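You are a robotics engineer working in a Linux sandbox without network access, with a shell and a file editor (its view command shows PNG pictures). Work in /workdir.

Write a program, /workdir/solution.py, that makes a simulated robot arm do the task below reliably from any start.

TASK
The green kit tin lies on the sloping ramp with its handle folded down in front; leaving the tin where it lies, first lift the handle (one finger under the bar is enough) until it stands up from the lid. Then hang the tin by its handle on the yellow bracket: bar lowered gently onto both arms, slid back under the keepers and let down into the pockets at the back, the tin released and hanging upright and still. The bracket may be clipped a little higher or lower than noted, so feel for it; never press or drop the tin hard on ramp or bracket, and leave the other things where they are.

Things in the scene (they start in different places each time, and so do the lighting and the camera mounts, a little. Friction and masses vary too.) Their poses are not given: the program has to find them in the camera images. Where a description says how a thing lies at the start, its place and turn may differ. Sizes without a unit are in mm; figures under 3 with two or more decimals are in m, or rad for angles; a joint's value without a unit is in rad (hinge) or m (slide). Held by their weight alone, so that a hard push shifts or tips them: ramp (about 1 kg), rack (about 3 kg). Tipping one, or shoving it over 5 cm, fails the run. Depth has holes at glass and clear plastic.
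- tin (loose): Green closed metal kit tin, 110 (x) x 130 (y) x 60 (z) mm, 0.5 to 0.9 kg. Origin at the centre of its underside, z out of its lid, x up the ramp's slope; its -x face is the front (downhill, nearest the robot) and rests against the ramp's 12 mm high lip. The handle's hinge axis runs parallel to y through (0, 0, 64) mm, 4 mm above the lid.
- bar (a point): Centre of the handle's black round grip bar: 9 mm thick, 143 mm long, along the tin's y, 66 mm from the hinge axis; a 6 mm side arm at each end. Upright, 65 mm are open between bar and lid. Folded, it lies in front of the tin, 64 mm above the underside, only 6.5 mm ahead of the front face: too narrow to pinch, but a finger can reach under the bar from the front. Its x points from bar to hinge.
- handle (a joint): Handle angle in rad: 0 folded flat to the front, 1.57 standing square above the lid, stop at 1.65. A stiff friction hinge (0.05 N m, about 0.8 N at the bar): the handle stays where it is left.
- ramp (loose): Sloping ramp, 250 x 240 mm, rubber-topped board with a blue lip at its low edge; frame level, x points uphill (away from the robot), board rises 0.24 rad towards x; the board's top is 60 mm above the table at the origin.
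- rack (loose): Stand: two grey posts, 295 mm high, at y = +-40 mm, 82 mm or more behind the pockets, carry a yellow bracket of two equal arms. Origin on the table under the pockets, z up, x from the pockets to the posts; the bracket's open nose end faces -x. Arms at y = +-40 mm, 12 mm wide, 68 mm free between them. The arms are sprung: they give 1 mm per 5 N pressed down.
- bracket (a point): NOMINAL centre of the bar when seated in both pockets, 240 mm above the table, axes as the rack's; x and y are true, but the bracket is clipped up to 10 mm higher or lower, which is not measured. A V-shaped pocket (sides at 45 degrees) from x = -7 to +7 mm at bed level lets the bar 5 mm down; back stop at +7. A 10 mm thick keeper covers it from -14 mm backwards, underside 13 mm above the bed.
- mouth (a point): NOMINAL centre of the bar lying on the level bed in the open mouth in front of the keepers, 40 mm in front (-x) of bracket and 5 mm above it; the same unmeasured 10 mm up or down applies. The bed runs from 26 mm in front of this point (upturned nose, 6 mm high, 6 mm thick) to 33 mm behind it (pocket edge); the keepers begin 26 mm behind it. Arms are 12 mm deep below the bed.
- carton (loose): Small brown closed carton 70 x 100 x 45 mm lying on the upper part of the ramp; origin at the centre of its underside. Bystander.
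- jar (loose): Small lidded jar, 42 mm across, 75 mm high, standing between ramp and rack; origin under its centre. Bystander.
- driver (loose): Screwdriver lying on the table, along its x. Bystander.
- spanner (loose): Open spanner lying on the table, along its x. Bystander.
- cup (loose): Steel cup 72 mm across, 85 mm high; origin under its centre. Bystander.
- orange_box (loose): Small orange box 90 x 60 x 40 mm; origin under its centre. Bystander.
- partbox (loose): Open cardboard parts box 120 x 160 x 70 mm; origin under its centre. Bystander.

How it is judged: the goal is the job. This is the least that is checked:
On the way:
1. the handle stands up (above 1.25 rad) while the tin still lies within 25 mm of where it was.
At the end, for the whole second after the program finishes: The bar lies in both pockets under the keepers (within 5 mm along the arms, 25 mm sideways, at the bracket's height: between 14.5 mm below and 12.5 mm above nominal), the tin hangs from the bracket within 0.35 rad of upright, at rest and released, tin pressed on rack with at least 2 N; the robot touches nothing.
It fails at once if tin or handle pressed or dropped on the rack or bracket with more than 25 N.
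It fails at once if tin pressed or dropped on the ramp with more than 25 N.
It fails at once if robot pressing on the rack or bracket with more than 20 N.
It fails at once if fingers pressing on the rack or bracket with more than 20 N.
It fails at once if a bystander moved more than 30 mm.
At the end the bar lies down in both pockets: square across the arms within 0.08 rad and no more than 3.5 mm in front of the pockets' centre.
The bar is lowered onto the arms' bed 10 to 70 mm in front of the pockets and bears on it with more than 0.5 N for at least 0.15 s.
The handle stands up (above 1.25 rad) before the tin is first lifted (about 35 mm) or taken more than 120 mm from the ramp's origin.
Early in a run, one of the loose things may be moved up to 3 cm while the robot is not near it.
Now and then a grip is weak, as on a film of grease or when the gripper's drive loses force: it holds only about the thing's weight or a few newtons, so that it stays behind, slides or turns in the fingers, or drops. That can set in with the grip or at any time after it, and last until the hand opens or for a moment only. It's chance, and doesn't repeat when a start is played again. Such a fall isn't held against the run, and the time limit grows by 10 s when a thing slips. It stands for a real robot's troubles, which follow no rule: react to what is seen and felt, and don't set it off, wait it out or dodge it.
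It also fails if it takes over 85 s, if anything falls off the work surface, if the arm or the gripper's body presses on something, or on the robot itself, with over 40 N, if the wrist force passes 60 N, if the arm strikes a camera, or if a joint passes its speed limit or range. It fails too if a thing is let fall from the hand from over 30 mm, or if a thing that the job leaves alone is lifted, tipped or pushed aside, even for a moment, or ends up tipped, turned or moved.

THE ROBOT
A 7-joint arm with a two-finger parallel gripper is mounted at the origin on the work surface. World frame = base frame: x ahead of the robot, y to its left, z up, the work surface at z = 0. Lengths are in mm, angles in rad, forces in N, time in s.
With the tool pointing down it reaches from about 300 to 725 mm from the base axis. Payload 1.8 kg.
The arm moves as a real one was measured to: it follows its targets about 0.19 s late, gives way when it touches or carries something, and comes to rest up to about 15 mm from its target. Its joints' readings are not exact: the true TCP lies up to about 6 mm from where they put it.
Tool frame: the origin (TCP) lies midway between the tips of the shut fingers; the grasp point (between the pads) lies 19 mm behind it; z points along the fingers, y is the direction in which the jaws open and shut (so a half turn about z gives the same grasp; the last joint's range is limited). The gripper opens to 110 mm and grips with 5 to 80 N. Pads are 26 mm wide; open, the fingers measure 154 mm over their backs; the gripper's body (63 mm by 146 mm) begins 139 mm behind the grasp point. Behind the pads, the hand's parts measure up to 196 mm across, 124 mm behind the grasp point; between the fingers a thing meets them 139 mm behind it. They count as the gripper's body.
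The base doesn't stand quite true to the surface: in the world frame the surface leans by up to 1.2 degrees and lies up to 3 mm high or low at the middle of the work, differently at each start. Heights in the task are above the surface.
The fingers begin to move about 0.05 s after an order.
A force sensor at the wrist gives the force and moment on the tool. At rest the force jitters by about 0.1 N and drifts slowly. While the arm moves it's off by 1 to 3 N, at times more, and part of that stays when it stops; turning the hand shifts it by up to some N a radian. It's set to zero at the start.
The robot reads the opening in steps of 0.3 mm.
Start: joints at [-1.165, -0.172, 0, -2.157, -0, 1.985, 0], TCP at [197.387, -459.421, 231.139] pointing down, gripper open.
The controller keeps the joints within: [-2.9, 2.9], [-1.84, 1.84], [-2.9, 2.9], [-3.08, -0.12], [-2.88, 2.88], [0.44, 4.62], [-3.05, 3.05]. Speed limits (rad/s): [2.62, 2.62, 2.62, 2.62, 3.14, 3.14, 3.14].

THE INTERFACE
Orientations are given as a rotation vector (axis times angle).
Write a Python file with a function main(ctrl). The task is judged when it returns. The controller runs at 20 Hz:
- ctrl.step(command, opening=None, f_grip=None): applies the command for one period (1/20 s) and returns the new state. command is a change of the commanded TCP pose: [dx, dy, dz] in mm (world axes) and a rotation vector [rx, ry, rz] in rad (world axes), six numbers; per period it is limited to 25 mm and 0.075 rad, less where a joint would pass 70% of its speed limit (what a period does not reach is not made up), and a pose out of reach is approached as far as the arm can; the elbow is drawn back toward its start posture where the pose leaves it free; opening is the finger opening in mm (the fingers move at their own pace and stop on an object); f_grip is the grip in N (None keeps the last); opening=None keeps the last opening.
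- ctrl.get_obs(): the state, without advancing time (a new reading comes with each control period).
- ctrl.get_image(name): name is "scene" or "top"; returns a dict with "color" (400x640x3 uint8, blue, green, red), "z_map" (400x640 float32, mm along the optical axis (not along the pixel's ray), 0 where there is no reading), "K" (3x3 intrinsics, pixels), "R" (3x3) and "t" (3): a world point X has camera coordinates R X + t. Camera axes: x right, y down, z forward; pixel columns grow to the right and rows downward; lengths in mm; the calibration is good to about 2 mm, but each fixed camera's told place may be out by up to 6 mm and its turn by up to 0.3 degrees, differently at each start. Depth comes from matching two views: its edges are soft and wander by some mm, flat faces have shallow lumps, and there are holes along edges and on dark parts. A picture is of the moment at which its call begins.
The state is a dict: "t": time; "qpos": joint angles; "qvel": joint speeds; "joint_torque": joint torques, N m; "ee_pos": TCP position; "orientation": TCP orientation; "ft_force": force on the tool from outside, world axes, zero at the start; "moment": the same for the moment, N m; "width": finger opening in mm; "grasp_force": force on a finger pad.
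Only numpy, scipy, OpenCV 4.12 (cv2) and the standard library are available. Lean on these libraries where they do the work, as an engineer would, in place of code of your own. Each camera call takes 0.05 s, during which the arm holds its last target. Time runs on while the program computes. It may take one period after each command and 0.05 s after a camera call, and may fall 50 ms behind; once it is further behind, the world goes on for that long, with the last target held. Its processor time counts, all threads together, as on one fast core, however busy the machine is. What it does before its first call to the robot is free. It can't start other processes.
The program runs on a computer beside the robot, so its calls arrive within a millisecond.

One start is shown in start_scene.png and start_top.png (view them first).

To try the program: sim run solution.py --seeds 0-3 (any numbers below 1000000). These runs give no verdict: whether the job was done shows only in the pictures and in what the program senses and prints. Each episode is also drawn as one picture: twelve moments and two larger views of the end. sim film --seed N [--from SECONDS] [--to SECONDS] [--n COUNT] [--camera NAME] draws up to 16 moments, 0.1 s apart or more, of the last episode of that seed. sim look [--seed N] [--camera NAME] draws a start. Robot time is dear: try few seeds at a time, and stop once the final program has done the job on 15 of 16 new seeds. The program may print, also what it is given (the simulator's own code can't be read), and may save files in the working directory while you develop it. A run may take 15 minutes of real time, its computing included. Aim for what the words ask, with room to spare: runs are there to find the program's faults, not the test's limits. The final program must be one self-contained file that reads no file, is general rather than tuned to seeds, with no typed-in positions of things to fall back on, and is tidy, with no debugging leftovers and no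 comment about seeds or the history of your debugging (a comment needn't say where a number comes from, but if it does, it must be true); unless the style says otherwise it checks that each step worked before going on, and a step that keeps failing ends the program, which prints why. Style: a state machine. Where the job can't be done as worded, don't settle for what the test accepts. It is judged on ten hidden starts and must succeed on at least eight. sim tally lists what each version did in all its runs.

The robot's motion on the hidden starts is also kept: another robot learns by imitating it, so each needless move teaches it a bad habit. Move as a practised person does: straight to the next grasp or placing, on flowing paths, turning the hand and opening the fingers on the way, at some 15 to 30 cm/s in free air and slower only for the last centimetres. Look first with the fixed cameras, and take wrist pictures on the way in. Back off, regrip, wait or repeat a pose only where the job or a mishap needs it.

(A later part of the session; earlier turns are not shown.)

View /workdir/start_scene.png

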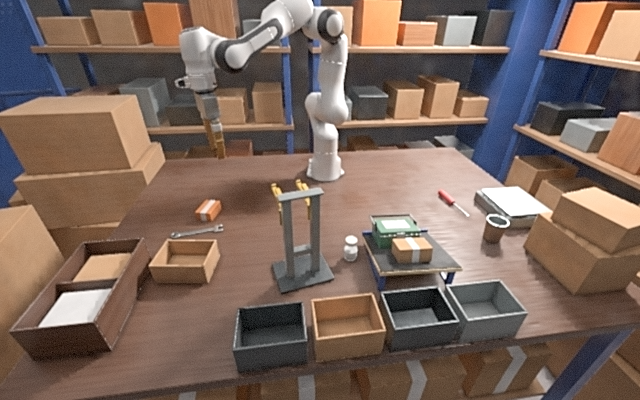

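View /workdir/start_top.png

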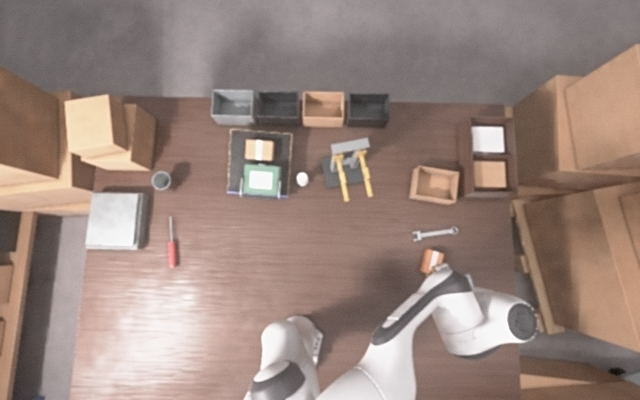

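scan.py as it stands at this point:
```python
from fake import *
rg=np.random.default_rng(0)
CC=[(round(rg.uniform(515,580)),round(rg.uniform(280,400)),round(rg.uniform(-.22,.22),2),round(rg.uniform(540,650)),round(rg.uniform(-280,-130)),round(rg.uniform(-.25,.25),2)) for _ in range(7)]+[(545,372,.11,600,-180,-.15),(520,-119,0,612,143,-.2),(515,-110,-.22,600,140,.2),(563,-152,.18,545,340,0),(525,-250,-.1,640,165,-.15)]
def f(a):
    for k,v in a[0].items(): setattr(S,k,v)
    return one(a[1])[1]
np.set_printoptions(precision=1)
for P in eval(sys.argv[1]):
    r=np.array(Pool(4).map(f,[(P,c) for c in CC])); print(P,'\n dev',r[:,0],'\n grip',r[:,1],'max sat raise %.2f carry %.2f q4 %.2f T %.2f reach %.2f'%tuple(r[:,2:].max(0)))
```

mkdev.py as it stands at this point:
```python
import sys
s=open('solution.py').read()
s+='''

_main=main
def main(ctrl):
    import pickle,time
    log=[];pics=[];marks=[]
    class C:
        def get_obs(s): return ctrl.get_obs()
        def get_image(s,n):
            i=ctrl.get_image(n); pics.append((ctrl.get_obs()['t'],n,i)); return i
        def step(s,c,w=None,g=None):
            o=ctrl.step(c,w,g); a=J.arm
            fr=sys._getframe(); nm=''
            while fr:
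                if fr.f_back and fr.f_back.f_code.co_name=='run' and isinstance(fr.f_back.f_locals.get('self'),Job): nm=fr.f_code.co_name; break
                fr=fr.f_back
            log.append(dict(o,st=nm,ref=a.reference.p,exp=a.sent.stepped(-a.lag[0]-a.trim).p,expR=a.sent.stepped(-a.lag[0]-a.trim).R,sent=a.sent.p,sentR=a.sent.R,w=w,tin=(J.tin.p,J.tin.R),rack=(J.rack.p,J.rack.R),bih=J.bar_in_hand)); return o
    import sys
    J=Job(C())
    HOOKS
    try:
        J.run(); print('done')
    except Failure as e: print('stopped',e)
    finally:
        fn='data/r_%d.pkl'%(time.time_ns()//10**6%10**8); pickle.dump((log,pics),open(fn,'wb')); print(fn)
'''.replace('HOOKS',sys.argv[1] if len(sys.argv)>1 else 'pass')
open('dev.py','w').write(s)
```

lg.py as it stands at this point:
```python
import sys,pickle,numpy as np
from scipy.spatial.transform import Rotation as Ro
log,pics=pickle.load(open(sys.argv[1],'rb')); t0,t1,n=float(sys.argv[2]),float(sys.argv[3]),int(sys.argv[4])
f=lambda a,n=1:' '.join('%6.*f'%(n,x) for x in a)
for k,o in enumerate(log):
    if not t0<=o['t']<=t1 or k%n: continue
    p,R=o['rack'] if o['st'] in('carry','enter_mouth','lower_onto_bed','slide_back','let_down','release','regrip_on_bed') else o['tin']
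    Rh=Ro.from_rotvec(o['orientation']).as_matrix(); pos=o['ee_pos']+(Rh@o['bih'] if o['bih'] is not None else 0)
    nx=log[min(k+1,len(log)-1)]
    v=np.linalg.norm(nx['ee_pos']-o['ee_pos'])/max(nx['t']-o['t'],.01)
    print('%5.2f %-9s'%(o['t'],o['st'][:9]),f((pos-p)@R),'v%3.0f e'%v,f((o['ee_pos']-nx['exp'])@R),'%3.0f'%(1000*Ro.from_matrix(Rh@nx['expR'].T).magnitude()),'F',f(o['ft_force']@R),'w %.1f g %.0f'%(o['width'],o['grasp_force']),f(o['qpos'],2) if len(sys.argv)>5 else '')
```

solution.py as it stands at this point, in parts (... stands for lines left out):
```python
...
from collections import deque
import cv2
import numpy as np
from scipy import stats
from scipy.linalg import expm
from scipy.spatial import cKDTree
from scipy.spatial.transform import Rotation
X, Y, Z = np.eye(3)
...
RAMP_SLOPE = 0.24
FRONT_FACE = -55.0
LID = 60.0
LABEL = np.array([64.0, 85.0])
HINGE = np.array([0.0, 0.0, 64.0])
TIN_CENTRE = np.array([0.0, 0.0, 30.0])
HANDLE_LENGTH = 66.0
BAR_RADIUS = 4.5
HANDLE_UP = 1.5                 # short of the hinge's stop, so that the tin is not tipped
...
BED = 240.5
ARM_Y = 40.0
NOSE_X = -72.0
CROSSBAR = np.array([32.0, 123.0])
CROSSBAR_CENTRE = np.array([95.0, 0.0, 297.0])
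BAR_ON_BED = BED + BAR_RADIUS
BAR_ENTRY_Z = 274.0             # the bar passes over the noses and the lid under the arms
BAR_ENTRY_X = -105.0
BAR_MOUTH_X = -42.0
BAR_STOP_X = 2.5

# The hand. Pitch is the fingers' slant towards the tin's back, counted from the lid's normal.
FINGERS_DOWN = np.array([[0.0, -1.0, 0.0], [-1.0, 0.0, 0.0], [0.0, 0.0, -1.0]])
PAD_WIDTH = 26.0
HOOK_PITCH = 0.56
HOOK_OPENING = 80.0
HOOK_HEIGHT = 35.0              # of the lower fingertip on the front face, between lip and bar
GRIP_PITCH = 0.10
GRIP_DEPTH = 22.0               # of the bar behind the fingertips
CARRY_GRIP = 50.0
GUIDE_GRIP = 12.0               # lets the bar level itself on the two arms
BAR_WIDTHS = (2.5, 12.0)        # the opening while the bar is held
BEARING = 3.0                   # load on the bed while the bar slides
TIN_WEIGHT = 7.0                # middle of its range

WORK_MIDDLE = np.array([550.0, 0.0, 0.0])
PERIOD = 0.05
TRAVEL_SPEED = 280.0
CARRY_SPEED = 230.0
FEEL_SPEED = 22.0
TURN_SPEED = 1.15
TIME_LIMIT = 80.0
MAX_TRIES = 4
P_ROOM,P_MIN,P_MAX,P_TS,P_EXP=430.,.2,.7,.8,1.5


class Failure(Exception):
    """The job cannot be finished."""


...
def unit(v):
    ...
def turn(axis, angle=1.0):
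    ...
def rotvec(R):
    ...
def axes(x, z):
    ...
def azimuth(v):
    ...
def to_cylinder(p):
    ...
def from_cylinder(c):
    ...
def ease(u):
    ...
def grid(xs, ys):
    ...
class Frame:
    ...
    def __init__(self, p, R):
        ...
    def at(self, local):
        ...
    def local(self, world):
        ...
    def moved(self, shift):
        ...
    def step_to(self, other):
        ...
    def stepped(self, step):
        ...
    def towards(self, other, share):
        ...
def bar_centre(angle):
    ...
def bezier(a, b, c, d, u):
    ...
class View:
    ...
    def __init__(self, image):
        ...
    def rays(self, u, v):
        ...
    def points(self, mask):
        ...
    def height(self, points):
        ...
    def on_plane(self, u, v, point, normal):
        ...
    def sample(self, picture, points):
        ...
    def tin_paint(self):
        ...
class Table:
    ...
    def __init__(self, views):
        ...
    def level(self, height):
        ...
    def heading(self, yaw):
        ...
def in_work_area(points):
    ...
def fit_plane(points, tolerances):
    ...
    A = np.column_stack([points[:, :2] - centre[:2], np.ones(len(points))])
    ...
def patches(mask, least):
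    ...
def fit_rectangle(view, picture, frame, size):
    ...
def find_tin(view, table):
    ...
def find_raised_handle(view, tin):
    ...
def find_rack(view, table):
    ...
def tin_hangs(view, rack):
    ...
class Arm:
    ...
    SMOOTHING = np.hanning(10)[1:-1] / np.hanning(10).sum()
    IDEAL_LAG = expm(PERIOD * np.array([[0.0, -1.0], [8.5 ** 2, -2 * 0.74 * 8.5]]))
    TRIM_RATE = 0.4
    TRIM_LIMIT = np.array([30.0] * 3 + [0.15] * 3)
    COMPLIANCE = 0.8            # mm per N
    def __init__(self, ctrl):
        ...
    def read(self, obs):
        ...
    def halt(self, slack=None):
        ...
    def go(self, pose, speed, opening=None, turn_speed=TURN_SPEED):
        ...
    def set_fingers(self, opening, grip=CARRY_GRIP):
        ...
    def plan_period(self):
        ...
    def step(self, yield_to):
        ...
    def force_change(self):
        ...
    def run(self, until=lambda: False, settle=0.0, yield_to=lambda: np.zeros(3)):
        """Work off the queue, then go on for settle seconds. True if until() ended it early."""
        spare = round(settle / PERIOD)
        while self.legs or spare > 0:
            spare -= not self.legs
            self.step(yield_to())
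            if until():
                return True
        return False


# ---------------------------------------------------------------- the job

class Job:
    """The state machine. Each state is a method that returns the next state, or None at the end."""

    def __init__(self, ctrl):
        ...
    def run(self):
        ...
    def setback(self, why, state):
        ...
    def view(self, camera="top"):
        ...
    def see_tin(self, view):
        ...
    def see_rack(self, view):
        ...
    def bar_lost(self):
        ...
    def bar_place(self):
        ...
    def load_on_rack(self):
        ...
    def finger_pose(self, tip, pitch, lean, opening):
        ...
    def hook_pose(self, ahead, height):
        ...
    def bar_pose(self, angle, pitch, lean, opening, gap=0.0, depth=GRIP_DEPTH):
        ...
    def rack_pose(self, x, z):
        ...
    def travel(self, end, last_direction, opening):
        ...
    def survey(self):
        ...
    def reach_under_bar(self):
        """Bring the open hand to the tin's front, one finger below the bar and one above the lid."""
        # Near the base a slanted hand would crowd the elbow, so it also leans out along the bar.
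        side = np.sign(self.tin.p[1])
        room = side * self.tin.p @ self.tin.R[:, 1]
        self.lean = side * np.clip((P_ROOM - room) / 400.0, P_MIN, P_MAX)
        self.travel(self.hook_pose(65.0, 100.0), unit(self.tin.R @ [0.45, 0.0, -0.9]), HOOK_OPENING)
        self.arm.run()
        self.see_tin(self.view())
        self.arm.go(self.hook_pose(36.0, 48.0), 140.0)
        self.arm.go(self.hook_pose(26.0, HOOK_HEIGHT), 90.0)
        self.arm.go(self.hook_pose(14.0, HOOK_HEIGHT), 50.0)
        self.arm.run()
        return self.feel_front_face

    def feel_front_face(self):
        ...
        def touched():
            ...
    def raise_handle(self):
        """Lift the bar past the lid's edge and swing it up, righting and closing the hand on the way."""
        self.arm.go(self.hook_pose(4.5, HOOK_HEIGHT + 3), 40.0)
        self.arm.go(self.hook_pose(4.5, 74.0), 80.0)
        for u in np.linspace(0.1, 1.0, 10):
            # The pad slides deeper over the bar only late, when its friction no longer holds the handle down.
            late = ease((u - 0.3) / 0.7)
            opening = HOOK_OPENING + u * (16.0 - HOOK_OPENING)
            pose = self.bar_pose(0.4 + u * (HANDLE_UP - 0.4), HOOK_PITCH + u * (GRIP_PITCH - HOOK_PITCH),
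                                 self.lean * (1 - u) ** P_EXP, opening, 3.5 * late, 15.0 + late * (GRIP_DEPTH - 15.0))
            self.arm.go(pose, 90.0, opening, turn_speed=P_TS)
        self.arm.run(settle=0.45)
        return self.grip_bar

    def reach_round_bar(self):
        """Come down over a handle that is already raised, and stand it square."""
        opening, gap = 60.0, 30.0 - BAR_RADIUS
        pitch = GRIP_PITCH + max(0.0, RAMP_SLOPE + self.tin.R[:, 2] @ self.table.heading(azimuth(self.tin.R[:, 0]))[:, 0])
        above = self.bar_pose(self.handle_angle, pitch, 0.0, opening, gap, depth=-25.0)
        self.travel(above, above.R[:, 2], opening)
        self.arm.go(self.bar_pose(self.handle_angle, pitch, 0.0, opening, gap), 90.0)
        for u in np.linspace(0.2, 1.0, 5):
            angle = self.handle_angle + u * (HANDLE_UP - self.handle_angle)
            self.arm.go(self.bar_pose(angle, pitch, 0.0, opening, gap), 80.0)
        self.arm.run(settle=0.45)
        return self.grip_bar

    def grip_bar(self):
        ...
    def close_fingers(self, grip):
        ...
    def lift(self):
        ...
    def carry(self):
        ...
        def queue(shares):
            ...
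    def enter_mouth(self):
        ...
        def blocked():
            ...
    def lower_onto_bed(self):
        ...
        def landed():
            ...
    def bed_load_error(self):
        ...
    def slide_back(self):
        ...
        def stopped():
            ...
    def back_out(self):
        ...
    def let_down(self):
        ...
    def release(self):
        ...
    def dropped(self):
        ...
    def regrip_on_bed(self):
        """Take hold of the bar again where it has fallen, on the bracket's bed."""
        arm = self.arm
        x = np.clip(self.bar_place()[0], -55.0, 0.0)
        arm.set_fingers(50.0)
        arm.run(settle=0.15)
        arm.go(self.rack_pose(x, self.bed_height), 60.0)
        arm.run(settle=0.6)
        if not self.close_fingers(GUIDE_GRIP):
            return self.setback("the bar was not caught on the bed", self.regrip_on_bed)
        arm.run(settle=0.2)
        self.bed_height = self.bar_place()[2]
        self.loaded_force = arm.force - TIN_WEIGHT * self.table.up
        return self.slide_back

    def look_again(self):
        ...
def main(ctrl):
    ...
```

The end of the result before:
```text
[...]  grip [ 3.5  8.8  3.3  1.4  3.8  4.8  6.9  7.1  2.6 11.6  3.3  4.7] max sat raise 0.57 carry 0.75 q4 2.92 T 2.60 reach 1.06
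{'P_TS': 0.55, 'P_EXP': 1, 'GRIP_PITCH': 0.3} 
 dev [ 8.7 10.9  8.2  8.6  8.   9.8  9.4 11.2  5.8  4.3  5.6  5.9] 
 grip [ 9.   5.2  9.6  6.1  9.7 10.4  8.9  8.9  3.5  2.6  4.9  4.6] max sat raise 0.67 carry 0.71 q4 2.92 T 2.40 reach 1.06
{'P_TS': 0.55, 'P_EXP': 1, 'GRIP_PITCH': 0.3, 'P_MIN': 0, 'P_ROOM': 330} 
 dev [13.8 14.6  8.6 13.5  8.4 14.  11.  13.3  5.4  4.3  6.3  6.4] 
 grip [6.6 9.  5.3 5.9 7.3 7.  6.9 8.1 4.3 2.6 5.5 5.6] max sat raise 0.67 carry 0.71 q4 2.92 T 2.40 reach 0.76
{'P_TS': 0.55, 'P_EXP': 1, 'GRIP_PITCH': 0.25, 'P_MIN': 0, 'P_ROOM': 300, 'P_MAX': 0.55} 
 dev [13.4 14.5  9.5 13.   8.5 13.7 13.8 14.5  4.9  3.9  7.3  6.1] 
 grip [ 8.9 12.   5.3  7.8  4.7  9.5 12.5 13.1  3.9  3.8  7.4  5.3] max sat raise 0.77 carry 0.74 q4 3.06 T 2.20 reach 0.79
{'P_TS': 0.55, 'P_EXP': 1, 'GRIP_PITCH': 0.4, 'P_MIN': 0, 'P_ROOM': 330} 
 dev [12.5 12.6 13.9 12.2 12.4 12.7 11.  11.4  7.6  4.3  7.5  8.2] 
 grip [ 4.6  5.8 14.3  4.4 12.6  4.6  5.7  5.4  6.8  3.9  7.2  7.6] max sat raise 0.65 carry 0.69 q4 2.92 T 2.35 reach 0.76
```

```bash
cd /workdir; python3 - <<'E'
s=open('solution.py').read()
s=s.replace('''        self.arm.go(self.hook_pose(4.5, 74.0), 80.0)
''','''        lean = 0.6 * self.lean
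        self.arm.go(self.finger_pose(np.array([FRONT_FACE - 4.5, 0.0, 74.0]), HOOK_PITCH, lean, HOOK_OPENING),
                    80.0, turn_speed=P_TS)
''').replace("self.lean * (1 - u) ** P_EXP","lean * (1 - u) ** P_EXP")
s=s.replace("15.0 + late * (GRIP_DEPTH - 15.0)","16.0 + late * (GRIP_DEPTH - 16.0)")
s=s.replace("        self.arm.run(settle=0.45)\n","        self.arm.arrive()\n")
s=s.replace("        arm.go(self.rack_pose(x, self.bed_height), 60.0)\n        arm.run(settle=0.6)","        arm.go(self.rack_pose(x, self.bed_height), 60.0)\n        arm.arrive()")
s=s.replace('''                return True
        return False

''','''                return True
        return False

    def arrive(self):
        """Work off the queue and let the hand come to its end."""
        self.run(settle=0.35)
        self.run(lambda: np.linalg.norm(self.end.p - self.pose.p) < 4.0, settle=0.8)

''',1)
s=s.replace("P_ROOM,P_MIN,P_MAX,P_TS,P_EXP=430.,.2,.7,.8,1.5","P_ROOM,P_MIN,P_MAX,P_TS,P_EXP=430.,.2,.7,.5,1.")
open('solution.py','w').write(s)
E
OMP_NUM_THREADS=1 python3 scan.py "[{},dict(GRIP_PITCH=.2),dict(GRIP_PITCH=.2,P_TS=.42),dict(GRIP_PITCH=.2,P_MIN=.4,P_ROOM=470),dict(GRIP_PITCH=.15,P_MIN=.5,P_ROOM=450)]"
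```

```text
{} 
 dev [ 8.9 12.  12.4  7.5 13.5 10.  11.5 10.9  9.2  9.2  9.   9.2] 
 grip [3.5 3.4 3.7 4.7 3.4 3.3 3.4 3.2 3.5 3.6 4.  4.2] max sat raise 0.66 carry 0.73 q4 2.92 T 3.10 reach 1.06
{'GRIP_PITCH': 0.2} 
 dev [ 8.7 10.4 12.3  8.6 12.6  8.3  9.5  9.2  5.8 11.   6.2  6.3] 
 grip [4.1 4.3 3.8 3.1 4.  3.5 3.6 4.2 4.4 3.5 3.  4.2] max sat raise 0.68 carry 0.74 q4 2.92 T 2.95 reach 1.06
{'GRIP_PITCH': 0.2, 'P_TS': 0.42} 
 dev [ 7.6  9.3 11.2  7.5 11.1  7.6  9.5  8.4  5.4 10.7  5.7  5.4] 
 grip [3.6 3.7 3.2 2.9 3.3 3.9 3.5 3.8 4.6 3.7 4.5 3.8] max sat raise 0.58 carry 0.73 q4 2.92 T 3.15 reach 1.06
{'GRIP_PITCH': 0.2, 'P_MIN': 0.4, 'P_ROOM': 470} 
 dev [10.2 11.7 13.4 10.7 13.3  9.4 12.  10.6  5.8 11.   5.9  6. ] 
 grip [3.  3.6 3.7 2.9 3.7 3.  4.6 4.2 4.4 3.5 2.8 2.8] max sat raise 0.68 carry 0.73 q4 2.92 T 2.95 reach 2.09
{'GRIP_PITCH': 0.15, 'P_MIN': 0.5, 'P_ROOM': 450} 
 dev [10.6 15.7 13.  10.9 12.9 10.  12.6 13.3  8.1 10.3  7.2  7. ] 
 grip [ 2.7 14.6  3.7  2.7  4.3  3.3  3.2  4.9  4.6  3.6  3.1  3.1] max sat raise 0.77 carry 0.72 q4 2.92 T 3.05 reach 2.81
```

```bash
cd /workdir; python3 - <<'E'
s=open('solution.py').read()
s=s.replace("\nP_ROOM,P_MIN,P_MAX,P_TS,P_EXP=430.,.2,.7,.5,1.","").replace("(P_ROOM - room) / 400.0, P_MIN, P_MAX","(420.0 - room) / 400.0, 0.2, 0.7").replace("P_TS","CLOSE_TURN_SPEED").replace(" ** P_EXP","")
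s=s.replace("TURN_SPEED = 1.15","TURN_SPEED = 1.15\nCLOSE_TURN_SPEED = 0.5          # a quickly turning hand strays from its path").replace("GRIP_PITCH = 0.10","GRIP_PITCH = 0.2")
open('solution.py','w').write(s)
E
python3 mkdev.py; sim run dev.py --seeds 4-9 | grep -v -E "s  (survey|reach_under|feel_|raise_|grip_bar|lift|carry|enter|lower|slide|let_|release)"
```

```text
seed 4: ran (20.25 s)
  peaks (forces smoothed over 0.04 s; joint_speed as a share of its limit): {'wrist_N': 10.76, 'joint_speed': 0.47}
  printed:
    offset 6.954802727660762
    bed [-4.15667480e+01 -1.98643233e-01  2.41183850e+02]
    stop [  6.5680016    0.37471306 239.09393211] True
    seat [  3.76626714   0.72075845 234.8663925 ] 6.317457684105278 [-0.70570066  1.27015145  7.07365006]
    done
    data/r_16144166.pkl
seed 5: ran (17.7 s)
  peaks (forces smoothed over 0.04 s; joint_speed as a share of its limit): {'wrist_N': 8.94, 'joint_speed': 0.35}
  printed:
    offset 2.472356145014821
    bed [-4.21923384e+01  4.36454628e-02  2.38369866e+02]
    stop [ 6.17522791e+00 -1.33215628e-01  2.35830730e+02] True
    seat [  3.57073156  -0.43797083 232.12463224] 6.245233541978251 [-1.04926207 -0.08760226  7.11573874]
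    done
    data/r_16142012.pkl
seed 6: ran (18.2 s, 0.05 s of it while the program computed)
  peaks (forces smoothed over 0.04 s; joint_speed as a share of its limit): {'wrist_N': 7.66, 'joint_speed': 0.44}
  printed:
    offset 8.791179245965541
    bed [-40.5952997   -0.32921243 252.13313058]
    stop [ -6.66980761  -1.07641947 249.42240398] True
    seat [ -8.07397339  -0.37912943 246.62333406] 5.509796517356108 [-0.13646626 -1.15993641  7.03591338]
    done
    data/r_16143059.pkl
seed 7: ran (17.25 s)
  peaks (forces smoothed over 0.04 s; joint_speed as a share of its limit): {'wrist_N': 7.04, 'joint_speed': 0.43}
  printed:
    offset 3.039932195290273
    bed [-39.07739321   0.80747156 250.79070333]
    stop [7.26288523e+00 4.84804551e-02 2.48255078e+02] True
    seat [  5.15414864   0.61846585 245.01573675] 5.774966586118126 [-0.58199082  0.72729204  7.07618085]
    done
    data/r_16140332.pkl
seed 8: ran (19.95 s)
  peaks (forces smoothed over 0.04 s; joint_speed as a share of its limit): {'wrist_N': 6.47, 'joint_speed': 0.52}
  printed:
    offset 5.013790904450712
    bed [-39.46319683   0.95932675 248.80806493]
    stop [  0.79935564  -0.83324168 245.79010186] True
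    seat [ -0.60196734  -2.21548663 243.15874968] 5.6493152458423594 [-0.2089049  -1.61446998  7.37274357]
    done
    data/r_16181337.pkl
seed 9: ran (16.9 s)
  peaks (forces smoothed over 0.04 s; joint_speed as a share of its limit): {'wrist_N': 7.19, 'joint_speed': 0.32}
  printed:
    offset -6.658930020263877
    bed [-4.23727701e+01 -4.38285698e-02  2.36499816e+02]
    stop [7.39855245e+00 3.51770154e-02 2.34233714e+02] True
    seat [ 4.76804369e+00 -6.12427184e-02  2.30338200e+02] 6.16161578938997 [-0.97874964  0.19612374  7.50727653]
    done
    data/r_16177666.pkl
seed 4 drawn, picture: /workdir/pics/film_25_4.png
seed 5 drawn, picture: /workdir/pics/film_25_5.png
seed 6 drawn, picture: /workdir/pics/film_25_6.png
seed 7 drawn, picture: /workdir/pics/film_25_7.png
seed 8 drawn, picture: /workdir/pics/film_25_8.png
seed 9 drawn, picture: /workdir/pics/film_25_9.png
6 run
```

```bash
cd /workdir; cat > chk.py <<'E'
import sys,pickle
from solution import *
np.set_printoptions(precision=1,suppress=True)
for f in sys.argv[1:]:
    log,pics=pickle.load(open(f,'rb')); T=Table([View(pics[0][2]),View(pics[1][2])]); print(f)
    for t,n,i in pics:
        if n=='top':
            v=View(i); a=find_tin(v,T); r=find_rack(v,T)
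            print('  %.1f'%t,a and (a.p,round(float(azimuth(a.R[:,0])),3),round(float(a.R[2,0]),2),find_raised_handle(v,a)),r and (r.p,round(float(azimuth(r.R[:,0])),3)))
E
python3 chk.py data/r_161*.pkl data/r_1599*.pkl data/r_1585* data/r_1584*; python3 lg.py data/r_16143059.pkl 3 16 3
```

View /workdir/pics/film_25_6.png

```text
data/r_16140332.pkl
  0.1 (array([ 566.6, -141.2,   45.9]), -0.024, 0.25, None) (array([588.5, 169.6,   3.2]), 0.148)
  1.9 (array([ 566.4, -141.7,   46.9]), -0.02, 0.25, None) (array([588.5, 169.9,   3.2]), 0.148)
  7.8 (array([ 521.7, -153.4,  131.5]), 0.038, -0.37, None) (array([574.4, 162.7,   2.9]), 0.145)
data/r_16142012.pkl
  0.1 (array([ 520.7, -119. ,   47.2]), -0.002, 0.24, None) (array([611.8, 143.2,   2.2]), -0.201)
  1.9 (array([ 520.7, -117.6,   46.6]), 0.004, 0.24, None) (array([611.8, 143.3,   2.2]), -0.201)
  7.7 (array([500.8, -98.5,  76.4]), 0.648, 0.02, None) (array([586.3, 156.2,   2.5]), -0.209)
data/r_16143059.pkl
  0.1 (array([469. , 221.4,  51.7]), 0.185, 0.23, None) (array([ 593.9, -160.7,   -0.7]), -0.066)
  3.4 (array([469. , 220.9,  52.5]), 0.187, 0.23, None) (array([ 617.5, -163.9,   -1. ]), -0.06)
  9.3 None (array([ 623.4, -169.4,   -1. ]), -0.001)
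data/r_16144166.pkl
  0.1 (array([538.7, 372. ,  47.5]), 0.115, 0.22, None) (array([ 598.1, -180.2,   -0. ]), -0.154)
  3.8 (array([538.7, 372.5,  46.6]), 0.107, 0.22, None) (array([ 615.6, -190.1,   -0.2]), -0.146)
  9.4 None (array([ 615.8, -190.2,   -0.2]), -0.149)
data/r_16177666.pkl
  0.1 (array([ 525.5, -154.7,   49.8]), 0.236, 0.23, None) (array([554.9, 105.2,  -0.6]), 0.188)
  1.7 (array([ 525.5, -154.3,   49.6]), 0.231, 0.23, None) None
  6.8 (array([ 524. , -141.2,   83.2]), 1.144, 0.02, None) (array([573.5, 113.3,  -0.9]), 0.183)
data/r_16181337.pkl
  0.1 (array([578.4, 240.1,  48.1]), 0.202, 0.23, None) (array([ 637.9, -293.5,    0.5]), -0.057)
  3.4 (array([578.3, 239.8,  48.3]), 0.206, 0.23, None) (array([ 653.3, -290.4,    0.4]), -0.065)
  10.1 None (array([ 653.1, -291. ,    0.4]), -0.055)
data/r_15990135.pkl
  0.1 (array([ 525.9, -249.2,   45.9]), -0.091, 0.26, None) (array([643. , 164.7,   2.4]), -0.149)
  1.6 (array([ 525.8, -248.9,   46.4]), -0.096, 0.26, None) (array([643.2, 165.2,   2.5]), -0.154)
  7.0 (array([ 523.4, -223.1,   90.3]), 0.796, 0.02, None) (array([663.6, 155.6,   2.8]), -0.138)
data/r_15992999.pkl
  0.1 (array([ 563.5, -151.9,   47.3]), 0.183, 0.22, None) (array([546.6, 337.5,   1.1]), -0.033)
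  1.9 (array([ 563.4, -151.8,   48.1]), 0.184, 0.22, None) (array([546.6, 337.7,   1.1]), -0.034)
  7.3 None (array([569.6, 329. ,   0.7]), -0.055)
data/r_15995768.pkl
  0.1 (array([538.7, 372. ,  47.5]), 0.115, 0.22, None) (array([ 598.1, -180.2,   -0. ]), -0.154)
  3.8 (array([538.8, 372.5,  46.7]), 0.108, 0.22, None) (array([ 615.6, -190.1,   -0.2]), -0.147)
  9.3 (array([526.8, 324. ,  91.8]), 0.006, 0.17, np.float64(1.3800000000000006)) (array([ 615.8, -189.9,   -0.2]), -0.152)
data/r_15850553.pkl
  0.1 (array([574.6, 350.1,  54.6]), -0.162, 0.23, None) (array([ 544.9, -246.9,   -3.4]), 0.096)
  4.0 (array([574.8, 350.4,  54.2]), -0.161, 0.23, None) (array([ 547.6, -263.4,   -3.6]), 0.093)
  9.4 None (array([ 547.7, -263. ,   -3.6]), 0.087)
data/r_15850633.pkl
  0.1 (array([ 563.5, -151.9,   47.3]), 0.183, 0.22, None) (array([546.6, 337.5,   1.1]), -0.033)
  1.9 (array([ 563.3, -151.8,   48.1]), 0.181, 0.22, None) (array([546.6, 337.5,   1.1]), -0.032)
  7.3 None (array([569.6, 329.1,   0.7]), -0.056)
data/r_15848691.pkl
  0.1 (array([559.4, 318.8,  56.2]), 0.058, 0.24, None) (array([ 600.2, -211.7,   -3.3]), -0.199)
  3.7 (array([559.3, 318.2,  55.8]), 0.054, 0.24, None) (array([ 615.4, -201.4,   -3.1]), -0.2)
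  8.9 (array([541.1, 281.9,  99.5]), -1.267, -0.04, None) (array([ 615.3, -201.8,   -3.1]), -0.197)
 3.05 reach_und -108.4  -83.8  204.6 v134 e   -1.9  -12.4    9.2  58 F   -3.9   -1.9    0.9 w 80.0 g 0 
 3.20 reach_und -103.6  -66.5  192.2 v175 e   -1.4  -12.5   10.7  50 F   -2.7   -2.5    1.5 w 80.0 g 0 
 3.40 reach_und  -98.3  -36.6  166.6 v202 e   -1.4   -8.7    9.5  33 F   -4.4   -2.1    0.2 w 80.0 g 0 
 3.55 reach_und  -93.8  -18.5  146.8 v163 e   -2.0   -2.7    6.1  10 F   -4.4   -5.2   -0.6 w 80.0 g 0 
 3.70 reach_und  -86.9   -5.8  128.1 v148 e   -2.1   -0.3    5.5   7 F   -4.2   -3.6    0.8 w 80.0 g 0 
 3.85 reach_und  -79.0    0.2  108.7 v142 e   -2.6    0.2    3.8   9 F   -3.6   -3.5    0.5 w 80.0 g 0 
 4.00 reach_und  -71.7    0.9   89.4 v124 e   -3.5   -0.1    1.5   8 F   -3.4   -4.1    0.9 w 80.0 g 0 
 4.15 reach_und  -64.1    0.4   74.2 v 90 e   -3.7   -0.0   -0.2   6 F   -3.0   -4.5   -0.3 w 80.0 g 0 
 4.30 feel_fron  -55.8    0.5   65.8 v 63 e   -2.9    0.3   -0.2   4 F   -3.4   -3.9    0.7 w 80.0 g 0 
 4.45 feel_fron  -47.1    0.9   63.9 v 55 e   -1.3    0.5    0.7   2 F   -2.9   -3.8    0.4 w 80.0 g 0 
 4.60 feel_fron  -39.7    1.2   64.5 v 35 e   -0.8    0.4    0.7   0 F   -3.4   -4.8    1.4 w 80.0 g 0 
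 4.75 feel_fron  -35.3    0.8   64.4 v 23 e   -1.1    0.1    0.2   2 F   -3.4   -4.6    1.0 w 80.0 g 0 
 4.90 feel_fron  -32.1    0.1   64.0 v 22 e   -1.1   -0.1    0.2   3 F   -3.4   -4.0    0.5 w 80.0 g 0 
 5.05 feel_fron  -28.8   -0.3   64.0 v 23 e   -1.0   -0.1    0.3   2 F   -3.6   -4.5    1.0 w 80.0 g 0 
 5.20 feel_fron  -25.3   -0.2   63.9 v 22 e   -0.9   -0.1    0.2   1 F   -3.6   -4.6    0.7 w 80.0 g 0 
 5.35 feel_fron  -22.1   -0.1   63.6 v 20 e   -1.0   -0.0    0.0   0 F   -3.2   -4.4    0.6 w 80.0 g 0 
 5.50 feel_fron  -19.2   -0.0   63.2 v 19 e   -1.2    0.0   -0.1   1 F   -3.0   -4.6    1.4 w 80.0 g 0 
 5.65 feel_fron  -16.9   -0.1   62.7 v  9 e   -1.9   -0.1   -0.4   2 F   -5.3   -4.2    2.1 w 80.0 g 1 
 5.80 raise_han  -25.4   -0.3   61.6 v 13 e   -0.7   -0.1   -1.1   3 F   -6.2   -4.2    2.9 w 80.0 g 2 
 5.95 raise_han  -26.2    0.7   60.7 v  3 e    0.4    0.5   -2.6   6 F   -3.8   -4.5    0.9 w 80.0 g 0 
 6.10 raise_han  -26.1    1.3   61.2 v 23 e    1.0    0.7   -4.3  24 F   -4.1   -4.6    0.2 w 80.0 g 0 
 6.25 raise_han  -25.5    3.2   66.6 v 59 e    1.7    1.8   -3.4  26 F   -5.9   -3.6   -0.7 w 80.0 g 2 
 6.40 raise_han  -25.3    4.6   76.6 v 77 e    1.4    1.9   -2.1  22 F   -6.1   -3.3   -1.9 w 80.0 g 2 
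 6.55 raise_han  -26.5    3.4   87.4 v 72 e   -0.4    0.8   -1.3  23 F   -4.5   -4.6   -0.4 w 80.0 g 1 
 6.70 raise_han  -25.8    1.1   97.3 v 57 e   -0.2   -0.2    0.0  27 F   -3.9   -3.4   -1.2 w 80.0 g 1 
 6.85 raise_han  -24.4   -1.6  104.6 v 42 e   -0.6   -1.1    0.4  30 F   -3.8   -3.4   -0.4 w 78.5 g 1 
 7.00 raise_han  -22.3   -2.5  109.8 v 32 e   -1.0   -0.9    1.1  29 F   -4.7   -3.5   -0.1 w 70.7 g 1 
 7.15 raise_han  -19.5   -2.9  112.7 v 16 e   -1.2   -1.2    1.1  29 F   -4.7   -3.5    0.9 w 61.9 g 1 
 7.30 raise_han  -18.6   -4.3  111.4 v 27 e   -3.1   -2.1   -0.5  27 F   -4.3   -3.0    1.8 w 53.4 g 1 
 7.45 raise_han  -18.8   -4.9  108.3 v 23 e   -4.5   -1.7   -1.3  23 F   -5.7   -4.3    1.6 w 44.7 g 1 
 7.60 raise_han  -13.9   -3.0  107.7 v 58 e   -2.2   -0.5   -0.3  18 F   -5.8   -5.4    0.8 w 35.9 g 1 
 7.75 raise_han   -6.0   -1.2  108.2 v 43 e    0.1   -0.2   -0.1   6 F   -4.0   -5.1    1.1 w 27.2 g 1 
 7.90 raise_han   -0.8   -0.3  106.9 v 27 e    0.6    0.0   -1.0   1 F   -3.6   -5.2    1.4 w 18.7 g 0 
 8.05 grip_bar     0.6    1.7  104.5 v  9 e   -0.0    1.2   -2.1   2 F   -3.4   -5.4   -0.2 w 7.9 g 1 
 8.20 grip_bar     0.9    1.9  104.4 v  1 e    0.3    0.6   -1.4   1 F   -2.6   -5.6   -1.2 w 5.0 g 50 
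 8.35 lift        -4.4   -0.0  129.9 v  2 e    0.0    0.7   -2.7   2 F   -2.4   -5.1   -1.3 w 5.0 g 50 
 8.50 lift        -4.8    0.0  130.0 v  9 e   -0.9    0.7   -4.9   4 F   -2.2   -4.3   -3.0 w 5.0 g 50 
 8.65 lift        -5.8    0.1  130.4 v 16 e   -2.4    0.6   -8.4   8 F   -2.3   -4.1   -5.6 w 5.0 g 50 
 8.80 lift        -6.7   -0.3  133.9 v 65 e   -3.5    0.4  -10.3  12 F   -3.4   -4.3   -7.9 w 5.0 g 50 
 8.95 carry     -186.3  360.1  193.4 v127 e    2.2    3.3   -5.4   6 F   -1.7   -3.8   -7.5 w 5.0 g 50 
 9.10 carry     -187.9  357.5  211.3 v113 e    3.1    8.1   -1.7   4 F   -2.1   -4.0   -6.8 w 5.0 g 50 
 9.25 carry     -192.1  348.4  225.3 v151 e    3.5   11.8    0.5  10 F   -1.9   -4.1   -6.5 w 5.0 g 50 
 9.45 carry     -209.4  340.7  233.2 v181 e    0.7   10.5   -0.1   8 F   -2.5   -3.9   -6.9 w 5.0 g 50 
 9.60 carry     -219.4  314.4  233.1 v212 e   -2.9   11.5   -2.1   9 F   -3.5   -4.0   -7.0 w 5.0 g 50 
 9.75 carry     -222.8  282.3  235.2 v224 e   -2.8   11.3   -1.7  15 F   -3.1   -5.1   -6.9 w 5.0 g 50 
 9.90 carry     -221.7  248.8  237.9 v220 e   -4.0   11.6   -2.4  19 F   -2.8   -3.2   -7.1 w 5.0 g 50 
10.05 carry     -219.5  216.9  244.1 v216 e   -5.8   13.0   -0.7  20 F   -3.2   -4.6   -6.7 w 5.0 g 50 
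10.20 carry     -213.7  185.9  253.2 v231 e   -5.4   13.6    1.4  22 F   -3.1   -5.0   -6.8 w 5.0 g 50 
10.35 carry     -203.1  153.0  260.0 v244 e   -4.4   12.6    1.0  19 F   -3.6   -3.5   -7.5 w 5.0 g 50 
10.50 carry     -190.0  118.4  262.6 v253 e   -4.1   10.5   -0.5  12 F   -3.2   -3.1   -6.5 w 5.0 g 50 
10.65 carry     -176.2   83.1  263.4 v252 e   -4.3    6.7   -1.6   6 F   -3.1   -6.4   -6.6 w 5.0 g 50 
10.80 carry     -161.7   50.0  265.2 v210 e   -4.5    2.8   -1.5  11 F   -2.6   -6.1   -8.2 w 5.0 g 50 
10.95 carry     -146.7   26.2  268.1 v151 e   -4.6    1.8   -0.9   6 F   -3.9   -5.9   -6.2 w 5.0 g 50 
11.10 enter_mou -131.7   12.0  271.2 v119 e   -3.7    1.1   -0.3   3 F   -3.8   -5.3   -6.3 w 5.0 g 50 
11.25 enter_mou -116.8    4.3  272.9 v 97 e   -3.3    0.4   -0.2   3 F   -2.8   -5.2   -6.6 w 5.0 g 50 
11.40 enter_mou -103.9    0.7  272.9 v 78 e   -4.1    0.0   -0.6   3 F   -3.2   -4.6   -6.5 w 5.0 g 50 
11.55 enter_mou  -92.4    0.4  272.7 v 79 e   -4.6    0.5   -0.5   2 F   -3.1   -4.5   -6.3 w 5.0 g 50 
11.70 enter_mou  -80.2    1.1  273.4 v 87 e   -4.4    0.6    0.2   1 F   -2.2   -4.5   -6.6 w 5.0 g 50 
11.85 enter_mou  -67.2    0.9  274.4 v 87 e   -2.9    0.2    1.4   0 F   -2.1   -4.6   -6.1 w 5.0 g 50 
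12.00 lower_ont  -54.7    0.1  273.8 v 74 e   -0.8   -0.2    1.6   1 F   -3.3   -5.0   -6.0 w 5.0 g 50 
12.15 lower_ont  -45.8   -0.6  270.0 v 48 e    0.1   -0.4    1.0   2 F   -2.4   -4.4   -6.3 w 5.0 g 50 
12.30 lower_ont  -42.9   -0.6  264.3 v 36 e   -0.7   -0.1    0.2   6 F   -2.3   -4.8   -6.3 w 5.0 g 50 
12.45 lower_ont  -43.2   -0.5  260.1 v 13 e   -1.0   -0.2    1.0   7 F   -3.0   -4.4   -6.9 w 5.0 g 50 
12.60 lower_ont  -43.3   -0.5  258.9 v  3 e   -0.7   -0.2    2.5   7 F   -2.9   -4.8   -6.5 w 5.0 g 50 
12.75 lower_ont  -42.5   -0.4  258.1 v 23 e    0.1   -0.1    3.1   4 F   -3.5   -4.7   -6.2 w 5.0 g 50 
12.90 lower_ont  -40.8   -0.4  254.0 v 38 e    0.8   -0.1    1.8   1 F   -3.2   -4.1   -6.5 w 5.0 g 50 
13.05 lower_ont  -39.4   -0.5  251.7 v 11 e    1.2   -0.2    2.0   3 F   -3.6   -4.4   -1.2 w 6.4 g 12 
13.20 slide_bac  -39.2   -0.5  252.7 v  1 e    0.3   -0.1    0.5   2 F   -3.2   -4.4   -4.7 w 6.4 g 12 
13.35 slide_bac  -39.2   -0.5  252.6 v  1 e   -1.0   -0.0   -0.6   2 F   -3.2   -4.8   -4.3 w 6.4 g 12 
13.50 slide_bac  -39.2   -0.4  252.5 v  2 e   -2.4   -0.0   -0.3   2 F   -3.3   -5.2   -4.1 w 6.4 g 12 
13.65 slide_bac  -38.5    0.1  252.7 v 20 e   -3.9    0.4   -0.1   3 F   -3.8   -5.1   -4.7 w 6.4 g 12 
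13.80 slide_bac  -34.1    1.3  252.6 v 49 e   -3.4    0.8   -0.2   4 F   -4.0   -4.7   -3.5 w 6.4 g 12 
13.95 slide_bac  -25.8    1.3  252.6 v 65 e   -1.7    0.4    0.2   6 F   -4.1   -4.4   -4.0 w 6.4 g 12 
14.10 slide_bac  -16.2   -0.1  252.4 v 56 e   -0.1   -0.6   -0.1   8 F   -4.0   -4.5   -3.8 w 6.4 g 12 
14.25 slide_bac   -9.5   -1.2  250.4 v 30 e   -0.2   -0.5   -1.7   4 F   -3.4   -4.2   -4.8 w 6.4 g 12 
14.40 slide_bac   -6.8   -1.1  248.7 v  3 e   -1.6   -0.4   -1.8   3 F   -5.7   -4.5   -3.6 w 6.7 g 12 
14.55 slide_bac   -6.7   -1.1  249.4 v  2 e   18.2    1.0    2.8   9 F   -6.1   -4.7   -5.1 w 6.4 g 12 
14.70 let_down    -7.1   -1.4  249.0 v  9 e   -3.7   -0.5   -0.4   5 F   -3.2   -4.2   -3.8 w 6.4 g 12 
14.85 let_down    -7.4   -2.0  248.9 v  2 e   -0.1   -0.6    0.7   4 F   -3.8   -4.1   -3.9 w 6.4 g 12 
15.00 let_down    -7.7   -1.8  248.8 v  6 e    0.3   -0.4    1.3   5 F   -2.6   -5.0   -3.7 w 6.4 g 12 
15.15 let_down    -8.0   -1.3  248.3 v  4 e    0.7   -0.3    1.8   3 F   -2.6   -5.0   -2.8 w 6.7 g 12 
15.30 let_down    -8.1   -1.0  247.7 v  5 e    0.6   -0.3    2.5   2 F   -3.0   -5.5   -1.6 w 6.7 g 12 
15.45 let_down    -8.1   -0.5  246.9 v  6 e    0.6   -0.0    2.9   3 F   -3.1   -5.4   -0.5 w 6.7 g 12 
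15.60 release     -8.3   -0.2  246.3 v 15 e    0.1    0.2    0.7   3 F   -3.0   -4.8   -0.8 w 14.3 g 0 
15.75 release     -7.7    1.8  248.2 v 21 e    0.9    1.4   -1.2   3 F   -2.8   -4.4   -0.3 w 31.2 g 0 
15.90 release     -7.2    2.4  250.9 v 25 e    1.6    1.0   -4.7   5 F   -2.7   -4.2   -1.1 w 31.8 g 0
```

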